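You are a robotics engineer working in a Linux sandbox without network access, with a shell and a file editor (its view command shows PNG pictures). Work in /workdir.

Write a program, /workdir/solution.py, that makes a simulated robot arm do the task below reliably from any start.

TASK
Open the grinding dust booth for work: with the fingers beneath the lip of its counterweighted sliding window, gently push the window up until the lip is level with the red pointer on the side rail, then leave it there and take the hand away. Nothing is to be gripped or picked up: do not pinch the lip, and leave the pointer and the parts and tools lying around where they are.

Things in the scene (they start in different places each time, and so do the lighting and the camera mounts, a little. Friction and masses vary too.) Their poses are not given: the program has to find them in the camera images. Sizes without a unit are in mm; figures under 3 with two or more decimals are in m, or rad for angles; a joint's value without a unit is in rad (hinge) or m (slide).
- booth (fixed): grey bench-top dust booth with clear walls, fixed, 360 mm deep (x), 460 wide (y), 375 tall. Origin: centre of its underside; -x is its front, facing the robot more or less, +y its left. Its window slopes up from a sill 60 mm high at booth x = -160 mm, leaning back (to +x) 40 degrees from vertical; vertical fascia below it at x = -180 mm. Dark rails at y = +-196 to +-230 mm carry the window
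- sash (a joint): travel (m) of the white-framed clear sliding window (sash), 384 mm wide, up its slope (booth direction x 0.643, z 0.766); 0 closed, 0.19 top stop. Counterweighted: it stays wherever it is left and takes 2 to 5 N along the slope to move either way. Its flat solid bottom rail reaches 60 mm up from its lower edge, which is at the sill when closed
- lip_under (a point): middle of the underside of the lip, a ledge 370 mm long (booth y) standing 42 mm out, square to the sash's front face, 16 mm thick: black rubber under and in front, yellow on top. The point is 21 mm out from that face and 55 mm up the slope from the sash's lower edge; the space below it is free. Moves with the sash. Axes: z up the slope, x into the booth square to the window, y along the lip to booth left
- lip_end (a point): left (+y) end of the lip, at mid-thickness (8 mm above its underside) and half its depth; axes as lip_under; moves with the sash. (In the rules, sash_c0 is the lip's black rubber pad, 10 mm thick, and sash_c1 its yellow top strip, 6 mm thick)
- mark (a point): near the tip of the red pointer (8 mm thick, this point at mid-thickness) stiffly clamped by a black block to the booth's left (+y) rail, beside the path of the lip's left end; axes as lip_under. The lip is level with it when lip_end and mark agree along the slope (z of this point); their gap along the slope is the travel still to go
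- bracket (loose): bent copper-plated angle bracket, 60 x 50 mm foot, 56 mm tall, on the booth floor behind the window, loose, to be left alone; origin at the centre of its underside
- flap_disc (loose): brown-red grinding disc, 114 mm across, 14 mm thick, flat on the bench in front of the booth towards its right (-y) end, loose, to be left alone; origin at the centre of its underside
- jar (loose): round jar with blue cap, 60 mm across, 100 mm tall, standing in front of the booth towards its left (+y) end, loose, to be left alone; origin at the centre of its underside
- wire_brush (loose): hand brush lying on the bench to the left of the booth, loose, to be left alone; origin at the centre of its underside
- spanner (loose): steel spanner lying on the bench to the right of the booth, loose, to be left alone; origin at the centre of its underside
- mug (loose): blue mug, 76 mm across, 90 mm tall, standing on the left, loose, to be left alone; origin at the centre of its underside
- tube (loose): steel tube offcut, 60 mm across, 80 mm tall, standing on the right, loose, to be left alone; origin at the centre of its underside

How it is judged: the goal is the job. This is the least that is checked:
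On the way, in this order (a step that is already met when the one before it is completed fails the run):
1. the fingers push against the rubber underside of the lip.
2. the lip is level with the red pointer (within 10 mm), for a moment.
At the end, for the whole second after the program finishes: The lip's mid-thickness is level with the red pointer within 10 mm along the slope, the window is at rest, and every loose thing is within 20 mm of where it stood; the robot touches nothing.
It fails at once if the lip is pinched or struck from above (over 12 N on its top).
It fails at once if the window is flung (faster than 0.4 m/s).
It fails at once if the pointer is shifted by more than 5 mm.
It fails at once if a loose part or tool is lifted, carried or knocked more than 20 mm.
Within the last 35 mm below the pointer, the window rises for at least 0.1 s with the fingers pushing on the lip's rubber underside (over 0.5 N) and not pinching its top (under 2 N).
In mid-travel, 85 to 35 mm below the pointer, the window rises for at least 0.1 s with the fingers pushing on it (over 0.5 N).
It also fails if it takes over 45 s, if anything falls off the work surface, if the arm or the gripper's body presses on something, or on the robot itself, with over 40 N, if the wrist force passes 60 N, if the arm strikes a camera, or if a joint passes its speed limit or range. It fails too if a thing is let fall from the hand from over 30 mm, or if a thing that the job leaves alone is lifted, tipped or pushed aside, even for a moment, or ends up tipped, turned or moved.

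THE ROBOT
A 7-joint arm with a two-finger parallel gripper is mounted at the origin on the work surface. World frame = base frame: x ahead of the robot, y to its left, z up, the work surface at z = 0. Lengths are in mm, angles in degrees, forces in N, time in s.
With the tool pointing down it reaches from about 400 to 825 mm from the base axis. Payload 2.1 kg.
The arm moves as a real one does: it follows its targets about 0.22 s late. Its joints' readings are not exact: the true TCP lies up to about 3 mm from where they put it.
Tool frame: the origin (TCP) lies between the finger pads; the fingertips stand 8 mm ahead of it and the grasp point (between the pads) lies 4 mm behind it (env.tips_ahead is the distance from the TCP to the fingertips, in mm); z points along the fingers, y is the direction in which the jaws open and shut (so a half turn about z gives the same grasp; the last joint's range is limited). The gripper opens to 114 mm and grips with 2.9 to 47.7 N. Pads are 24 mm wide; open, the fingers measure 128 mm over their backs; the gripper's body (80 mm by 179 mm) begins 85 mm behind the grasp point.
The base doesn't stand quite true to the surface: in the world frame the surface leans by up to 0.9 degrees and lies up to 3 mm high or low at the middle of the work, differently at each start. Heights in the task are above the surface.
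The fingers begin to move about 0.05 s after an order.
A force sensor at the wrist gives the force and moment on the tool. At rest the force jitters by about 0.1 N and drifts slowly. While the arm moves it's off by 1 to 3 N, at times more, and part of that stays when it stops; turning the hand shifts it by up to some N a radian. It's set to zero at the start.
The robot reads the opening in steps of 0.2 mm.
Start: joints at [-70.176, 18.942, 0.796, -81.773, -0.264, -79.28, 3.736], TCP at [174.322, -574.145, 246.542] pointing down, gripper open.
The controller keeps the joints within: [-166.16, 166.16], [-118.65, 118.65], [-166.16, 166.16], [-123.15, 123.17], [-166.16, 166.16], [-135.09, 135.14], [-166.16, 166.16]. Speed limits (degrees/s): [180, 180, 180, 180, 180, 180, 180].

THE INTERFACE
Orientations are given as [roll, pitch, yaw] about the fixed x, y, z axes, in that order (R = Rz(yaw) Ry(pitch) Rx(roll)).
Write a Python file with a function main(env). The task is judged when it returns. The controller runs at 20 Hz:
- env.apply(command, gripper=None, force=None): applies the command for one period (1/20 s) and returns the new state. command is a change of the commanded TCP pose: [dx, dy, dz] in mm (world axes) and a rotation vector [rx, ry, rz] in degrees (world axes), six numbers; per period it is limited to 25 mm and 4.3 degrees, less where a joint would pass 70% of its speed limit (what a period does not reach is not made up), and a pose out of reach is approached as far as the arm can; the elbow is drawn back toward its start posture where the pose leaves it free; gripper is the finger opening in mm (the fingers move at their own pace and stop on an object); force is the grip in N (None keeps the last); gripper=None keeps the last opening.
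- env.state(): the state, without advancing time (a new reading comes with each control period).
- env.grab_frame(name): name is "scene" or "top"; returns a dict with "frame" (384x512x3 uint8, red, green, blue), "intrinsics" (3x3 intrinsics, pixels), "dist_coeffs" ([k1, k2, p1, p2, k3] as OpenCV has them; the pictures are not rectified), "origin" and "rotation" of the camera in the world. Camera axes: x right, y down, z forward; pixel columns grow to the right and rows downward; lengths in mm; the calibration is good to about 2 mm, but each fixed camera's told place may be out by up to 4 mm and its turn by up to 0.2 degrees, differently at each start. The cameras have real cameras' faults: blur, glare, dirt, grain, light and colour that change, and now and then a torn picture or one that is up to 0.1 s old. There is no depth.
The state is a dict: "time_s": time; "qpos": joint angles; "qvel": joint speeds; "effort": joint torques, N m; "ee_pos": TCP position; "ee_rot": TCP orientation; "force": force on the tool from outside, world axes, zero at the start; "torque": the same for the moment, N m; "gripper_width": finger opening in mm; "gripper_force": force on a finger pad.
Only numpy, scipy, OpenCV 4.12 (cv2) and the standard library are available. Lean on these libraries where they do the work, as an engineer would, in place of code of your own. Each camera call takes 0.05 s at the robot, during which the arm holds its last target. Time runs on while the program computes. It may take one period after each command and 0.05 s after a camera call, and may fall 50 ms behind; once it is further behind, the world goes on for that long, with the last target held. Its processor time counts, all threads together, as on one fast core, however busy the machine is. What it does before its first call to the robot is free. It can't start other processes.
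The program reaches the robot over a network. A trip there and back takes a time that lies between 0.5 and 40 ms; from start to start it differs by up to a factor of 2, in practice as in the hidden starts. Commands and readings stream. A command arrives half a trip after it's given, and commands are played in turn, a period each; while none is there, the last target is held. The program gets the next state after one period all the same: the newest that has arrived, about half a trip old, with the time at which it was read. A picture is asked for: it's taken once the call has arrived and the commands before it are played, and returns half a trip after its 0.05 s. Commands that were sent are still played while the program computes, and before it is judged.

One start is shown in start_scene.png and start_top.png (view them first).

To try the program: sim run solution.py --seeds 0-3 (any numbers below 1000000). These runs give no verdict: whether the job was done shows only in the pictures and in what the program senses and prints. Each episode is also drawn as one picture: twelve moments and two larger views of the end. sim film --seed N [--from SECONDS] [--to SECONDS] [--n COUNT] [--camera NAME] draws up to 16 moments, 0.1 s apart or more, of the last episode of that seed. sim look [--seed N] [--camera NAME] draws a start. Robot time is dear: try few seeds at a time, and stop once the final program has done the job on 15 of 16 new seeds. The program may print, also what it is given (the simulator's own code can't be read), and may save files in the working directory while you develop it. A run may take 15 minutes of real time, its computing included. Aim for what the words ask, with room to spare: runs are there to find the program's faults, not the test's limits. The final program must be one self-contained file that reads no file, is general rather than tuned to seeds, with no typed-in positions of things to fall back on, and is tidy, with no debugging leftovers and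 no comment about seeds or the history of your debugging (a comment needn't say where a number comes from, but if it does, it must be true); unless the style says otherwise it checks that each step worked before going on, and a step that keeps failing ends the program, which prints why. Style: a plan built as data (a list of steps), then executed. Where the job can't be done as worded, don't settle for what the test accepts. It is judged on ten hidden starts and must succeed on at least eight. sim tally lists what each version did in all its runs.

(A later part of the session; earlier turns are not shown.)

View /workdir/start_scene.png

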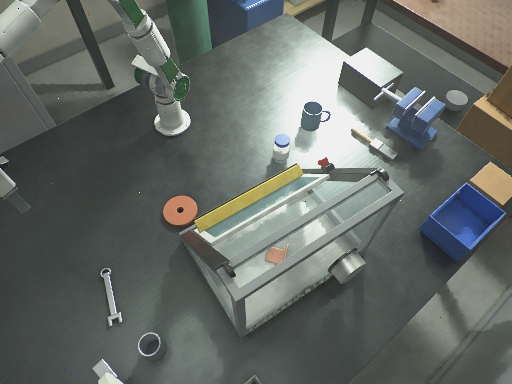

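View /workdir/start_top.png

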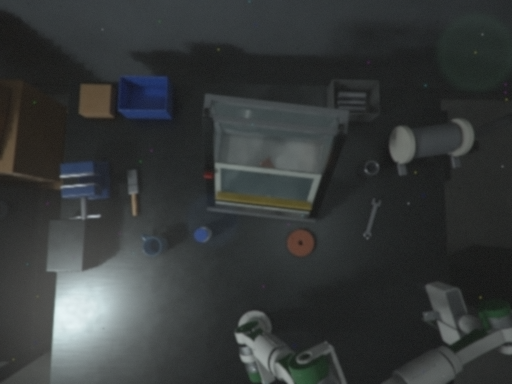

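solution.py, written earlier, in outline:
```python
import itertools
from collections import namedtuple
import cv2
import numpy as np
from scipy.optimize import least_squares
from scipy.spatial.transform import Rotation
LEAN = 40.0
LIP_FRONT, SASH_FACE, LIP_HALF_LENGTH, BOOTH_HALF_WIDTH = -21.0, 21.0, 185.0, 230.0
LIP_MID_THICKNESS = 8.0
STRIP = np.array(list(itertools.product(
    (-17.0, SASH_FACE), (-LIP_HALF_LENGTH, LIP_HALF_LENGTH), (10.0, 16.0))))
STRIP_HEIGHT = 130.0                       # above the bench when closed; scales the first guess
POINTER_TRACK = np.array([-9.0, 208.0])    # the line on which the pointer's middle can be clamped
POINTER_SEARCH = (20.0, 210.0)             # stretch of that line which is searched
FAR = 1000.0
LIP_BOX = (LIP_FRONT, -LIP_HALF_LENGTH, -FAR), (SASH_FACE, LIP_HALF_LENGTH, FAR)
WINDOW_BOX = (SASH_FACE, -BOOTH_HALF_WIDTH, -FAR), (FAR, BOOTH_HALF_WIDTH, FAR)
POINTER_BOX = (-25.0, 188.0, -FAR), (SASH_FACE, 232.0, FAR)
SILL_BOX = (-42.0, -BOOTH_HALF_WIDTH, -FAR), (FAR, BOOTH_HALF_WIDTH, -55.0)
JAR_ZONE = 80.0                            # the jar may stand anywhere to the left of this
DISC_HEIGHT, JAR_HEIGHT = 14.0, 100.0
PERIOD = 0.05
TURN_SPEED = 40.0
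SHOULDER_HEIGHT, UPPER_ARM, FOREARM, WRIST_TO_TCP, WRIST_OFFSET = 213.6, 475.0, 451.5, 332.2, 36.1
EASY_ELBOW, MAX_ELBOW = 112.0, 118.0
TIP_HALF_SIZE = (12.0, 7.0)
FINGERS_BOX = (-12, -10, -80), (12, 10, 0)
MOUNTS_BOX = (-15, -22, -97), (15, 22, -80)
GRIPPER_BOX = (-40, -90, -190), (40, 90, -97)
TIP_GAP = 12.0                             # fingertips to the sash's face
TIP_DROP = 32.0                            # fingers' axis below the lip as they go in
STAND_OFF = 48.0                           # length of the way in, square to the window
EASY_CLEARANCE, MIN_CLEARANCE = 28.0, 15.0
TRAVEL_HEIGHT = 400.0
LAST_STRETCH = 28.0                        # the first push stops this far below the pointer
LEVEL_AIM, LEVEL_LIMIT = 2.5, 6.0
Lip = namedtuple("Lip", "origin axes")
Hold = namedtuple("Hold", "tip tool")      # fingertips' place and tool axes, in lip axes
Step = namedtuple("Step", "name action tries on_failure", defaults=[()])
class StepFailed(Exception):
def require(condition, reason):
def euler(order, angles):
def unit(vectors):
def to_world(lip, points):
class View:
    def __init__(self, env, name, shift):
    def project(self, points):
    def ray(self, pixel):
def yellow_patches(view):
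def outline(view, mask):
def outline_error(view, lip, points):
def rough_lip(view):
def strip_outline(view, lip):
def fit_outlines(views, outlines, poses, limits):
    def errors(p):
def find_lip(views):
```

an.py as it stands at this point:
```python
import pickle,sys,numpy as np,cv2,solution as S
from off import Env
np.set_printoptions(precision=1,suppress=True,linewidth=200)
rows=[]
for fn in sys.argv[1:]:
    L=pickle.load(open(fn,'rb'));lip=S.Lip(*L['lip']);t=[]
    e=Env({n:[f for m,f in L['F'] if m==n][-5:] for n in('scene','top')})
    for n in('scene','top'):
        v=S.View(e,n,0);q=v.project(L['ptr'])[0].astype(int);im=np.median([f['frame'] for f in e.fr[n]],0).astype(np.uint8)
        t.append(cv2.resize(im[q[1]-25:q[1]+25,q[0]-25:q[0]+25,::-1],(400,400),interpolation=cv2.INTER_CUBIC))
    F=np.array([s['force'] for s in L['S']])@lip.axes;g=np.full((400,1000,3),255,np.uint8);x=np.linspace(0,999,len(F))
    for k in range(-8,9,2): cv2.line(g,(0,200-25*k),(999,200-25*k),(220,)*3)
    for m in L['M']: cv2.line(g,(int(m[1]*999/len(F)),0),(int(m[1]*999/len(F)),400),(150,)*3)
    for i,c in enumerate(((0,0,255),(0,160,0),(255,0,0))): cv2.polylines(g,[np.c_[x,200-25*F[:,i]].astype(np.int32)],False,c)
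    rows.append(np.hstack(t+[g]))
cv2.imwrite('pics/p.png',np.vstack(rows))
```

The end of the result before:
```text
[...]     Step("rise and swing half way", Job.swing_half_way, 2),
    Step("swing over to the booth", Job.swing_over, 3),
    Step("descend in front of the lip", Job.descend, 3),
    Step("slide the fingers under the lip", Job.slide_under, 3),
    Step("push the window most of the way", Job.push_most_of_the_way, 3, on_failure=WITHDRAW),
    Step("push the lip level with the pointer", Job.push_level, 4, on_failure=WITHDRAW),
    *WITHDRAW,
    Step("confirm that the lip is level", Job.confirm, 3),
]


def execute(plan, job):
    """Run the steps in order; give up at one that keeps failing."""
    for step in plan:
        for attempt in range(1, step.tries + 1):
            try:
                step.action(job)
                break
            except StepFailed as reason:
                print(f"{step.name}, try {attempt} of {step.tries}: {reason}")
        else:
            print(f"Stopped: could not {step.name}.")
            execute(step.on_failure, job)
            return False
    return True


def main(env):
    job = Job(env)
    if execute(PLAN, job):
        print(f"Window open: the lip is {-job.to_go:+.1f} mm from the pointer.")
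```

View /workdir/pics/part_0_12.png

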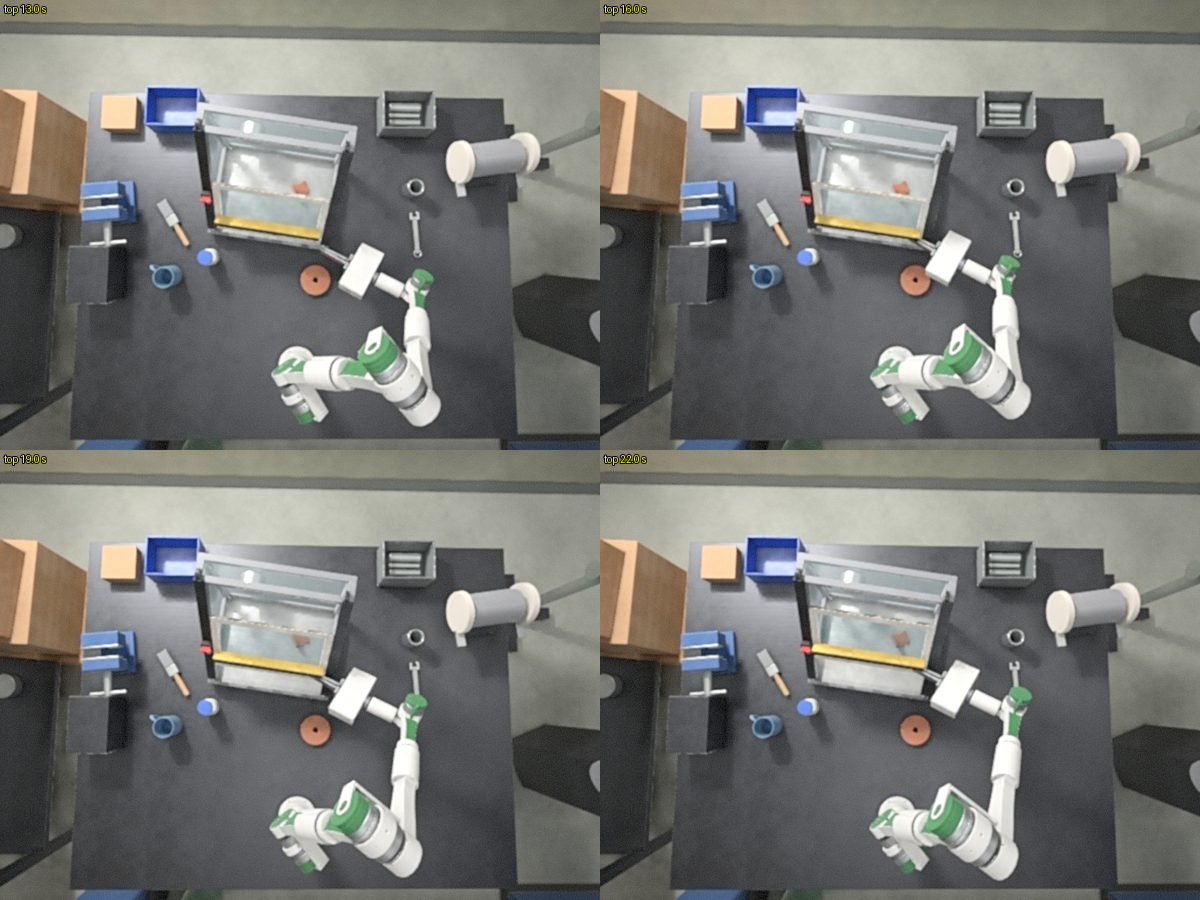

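```bash
cd /workdir; python3 - <<'E'
import solution as S,numpy as np,collections
t=S.HoldTable();r=np.random.default_rng(0);c=collections.Counter()
for i in range(1500):
    yaw=r.uniform(-13,13);s=r.uniform(-8,40);A=S.euler('yz',[40,yaw])
    o=np.array([r.uniform(620,700),r.uniform(-100,100),0])+S.euler('z',yaw)@[-141,0,116]+s*A[:,2]
    try: h=t.choose(S.Lip(o,A),8);c[('L' if h.tip[1]>0 else 'R',round(np.degrees(np.arctan2(-h.tool[2,2],h.tool[0,2]))))]+=1
    except S.StepFailed: c['fail']+=1;print(o.round(),round(yaw))
print(c)
E
sim run solution.py --seeds 1000-1003
```

```text
Counter({('R', 0): 1468, ('L', 0): 23, ('L', 5): 4, ('R', 5): 2, ('L', 20): 2, ('L', 10): 1})
seed 1000: ran (29.34 s)
  peaks (forces smoothed over 0.04 s; joint_speed as a share of its limit): {'wrist_N': 3.63, 'joint_speed': 0.22}
  printed:
    Window open: the lip is -0.3 mm from the pointer.
seed 1001: ran (28.87 s)
  peaks (forces smoothed over 0.04 s; joint_speed as a share of its limit): {'wrist_N': 4.56, 'joint_speed': 0.24}
  printed:
    Window open: the lip is -0.6 mm from the pointer.
seed 1002: ran (28.73 s)
  peaks (forces smoothed over 0.04 s; joint_speed as a share of its limit): {'wrist_N': 5.53, 'joint_speed': 0.23}
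  printed:
    Window open: the lip is -0.2 mm from the pointer.
seed 1003: ran (28.68 s)
  peaks (forces smoothed over 0.04 s; joint_speed as a share of its limit): {'wrist_N': 6.42, 'joint_speed': 0.24}
  printed:
    Window open: the lip is +0.0 mm from the pointer.
seed 1000 drawn, picture: /workdir/pics/film_16_1000.png
seed 1001 drawn, picture: /workdir/pics/film_16_1001.png
seed 1002 drawn, picture: /workdir/pics/film_16_1002.png
seed 1003 drawn, picture: /workdir/pics/film_16_1003.png
4 run
```

```bash
cd /workdir; sim run solution.py --seeds 1004-1009 | grep -v -e drawn -e printed
```

```text
seed 1004: ran (29.44 s)
  peaks (forces smoothed over 0.04 s; joint_speed as a share of its limit): {'wrist_N': 4.71, 'joint_speed': 0.24}
    Window open: the lip is -0.5 mm from the pointer.
seed 1005: ran (30.65 s)
  peaks (forces smoothed over 0.04 s; joint_speed as a share of its limit): {'wrist_N': 5.37, 'joint_speed': 0.22}
    Window open: the lip is +0.6 mm from the pointer.
seed 1006: ran (28.99 s)
  peaks (forces smoothed over 0.04 s; joint_speed as a share of its limit): {'wrist_N': 4.2, 'joint_speed': 0.21}
    Window open: the lip is -0.1 mm from the pointer.
seed 1007: ran (31.87 s)
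  peaks (forces smoothed over 0.04 s; joint_speed as a share of its limit): {'wrist_N': 6.05, 'joint_speed': 0.24}
    Window open: the lip is -0.1 mm from the pointer.
seed 1008: ran (29.17 s)
  peaks (forces smoothed over 0.04 s; joint_speed as a share of its limit): {'wrist_N': 4.26, 'joint_speed': 0.22}
    Window open: the lip is -0.3 mm from the pointer.
seed 1009: ran (29.22 s)
  peaks (forces smoothed over 0.04 s; joint_speed as a share of its limit): {'wrist_N': 6.13, 'joint_speed': 0.23}
    Window open: the lip is -0.2 mm from the pointer.
6 run
```

```bash
cd /workdir; sim run solution.py --seeds 1010-1015 | grep -v -e drawn -e printed; sim tally; python3 - <<'E'
import cv2,glob,numpy as np
T=[]
for s in range(1000,1016):
    im=cv2.imread(glob.glob(f'pics/film_*_{s}.png')[0]);t=cv2.resize(im[750:1010,150:510],None,fx=1.35,fy=1.35,interpolation=cv2.INTER_CUBIC);cv2.putText(t,str(s),(5,20),0,.7,(0,255,0),2);T.append(t)
cv2.imwrite('pics/p.png',np.vstack([np.hstack(T[i:i+4]) for i in range(0,16,4)]))
E
```

View /workdir/pics/p.png

```text
seed 1010: ran (29.51 s)
  peaks (forces smoothed over 0.04 s; joint_speed as a share of its limit): {'wrist_N': 5.17, 'joint_speed': 0.23}
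    Window open: the lip is +0.1 mm from the pointer.
seed 1011: ran (30.26 s)
  peaks (forces smoothed over 0.04 s; joint_speed as a share of its limit): {'wrist_N': 4.36, 'joint_speed': 0.24}
    Window open: the lip is -0.4 mm from the pointer.
seed 1012: ran (28.82 s, 0.06 s of it while the program computed)
  peaks (forces smoothed over 0.04 s; joint_speed as a share of its limit): {'wrist_N': 6.09, 'joint_speed': 0.22}
    Window open: the lip is -0.2 mm from the pointer.
seed 1013: ran (28.87 s)
  peaks (forces smoothed over 0.04 s; joint_speed as a share of its limit): {'wrist_N': 4.3, 'joint_speed': 0.24}
    Window open: the lip is +0.6 mm from the pointer.
seed 1014: ran (28.37 s)
  peaks (forces smoothed over 0.04 s; joint_speed as a share of its limit): {'wrist_N': 5.54, 'joint_speed': 0.23}
    Window open: the lip is +0.2 mm from the pointer.
seed 1015: ran (30.56 s)
  peaks (forces smoothed over 0.04 s; joint_speed as a share of its limit): {'wrist_N': 4.21, 'joint_speed': 0.24}
    Window open: the lip is +0.0 mm from the pointer.
6 run
version 1, cap.py: 4 runs, on seeds 0-3; peak wrist force 0 N, highest fall 0 mm, largest shift of a thing to be left alone 0 mm
version 2, probe.py: 1 runs, on seeds 0; peak wrist force 2 N, highest fall 0 mm, largest shift of a thing to be left alone 0 mm
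version 3, dbg.py: 1 runs, on seeds 3; peak wrist force 4 N, highest fall 0 mm, largest shift of a thing to be left alone 0 mm
version 4, dbg.py: 2 runs, on seeds 12,19; peak wrist force 5 N, highest fall 0 mm, largest shift of a thing to be left alone 0 mm
version 5, dbg.py: 4 runs, on seeds 11-12,30,69; peak wrist force 6 N, highest fall 0 mm, largest shift of a thing to be left alone 0 mm
version 6, solution.py as it stands: 16 runs, on seeds 1000-1015; peak wrist force 6 N, highest fall 0 mm, largest shift of a thing to be left alone 0 mm
```

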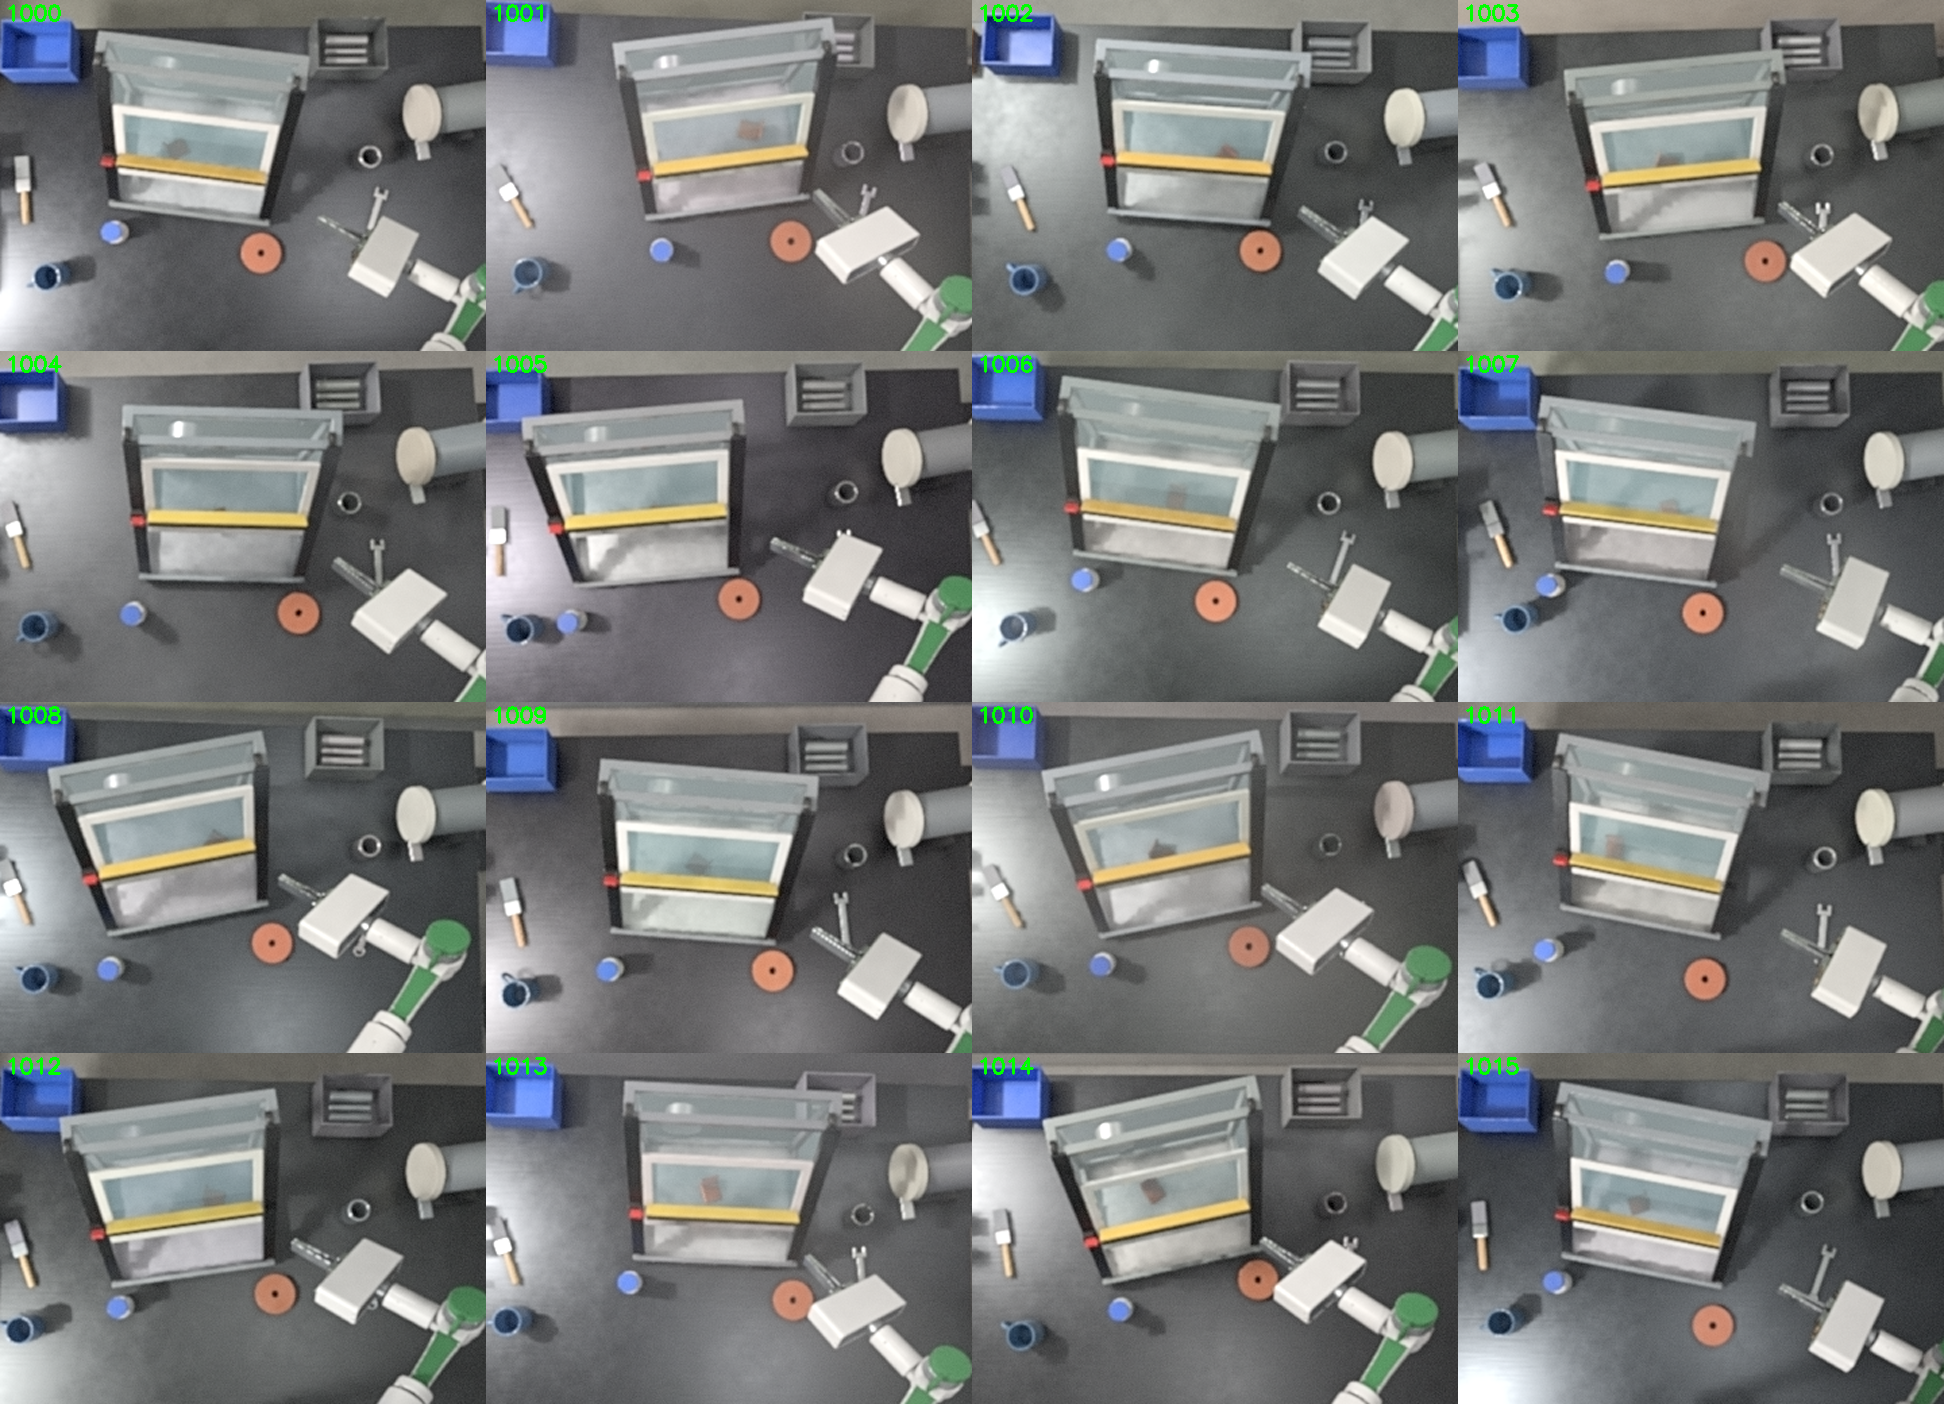

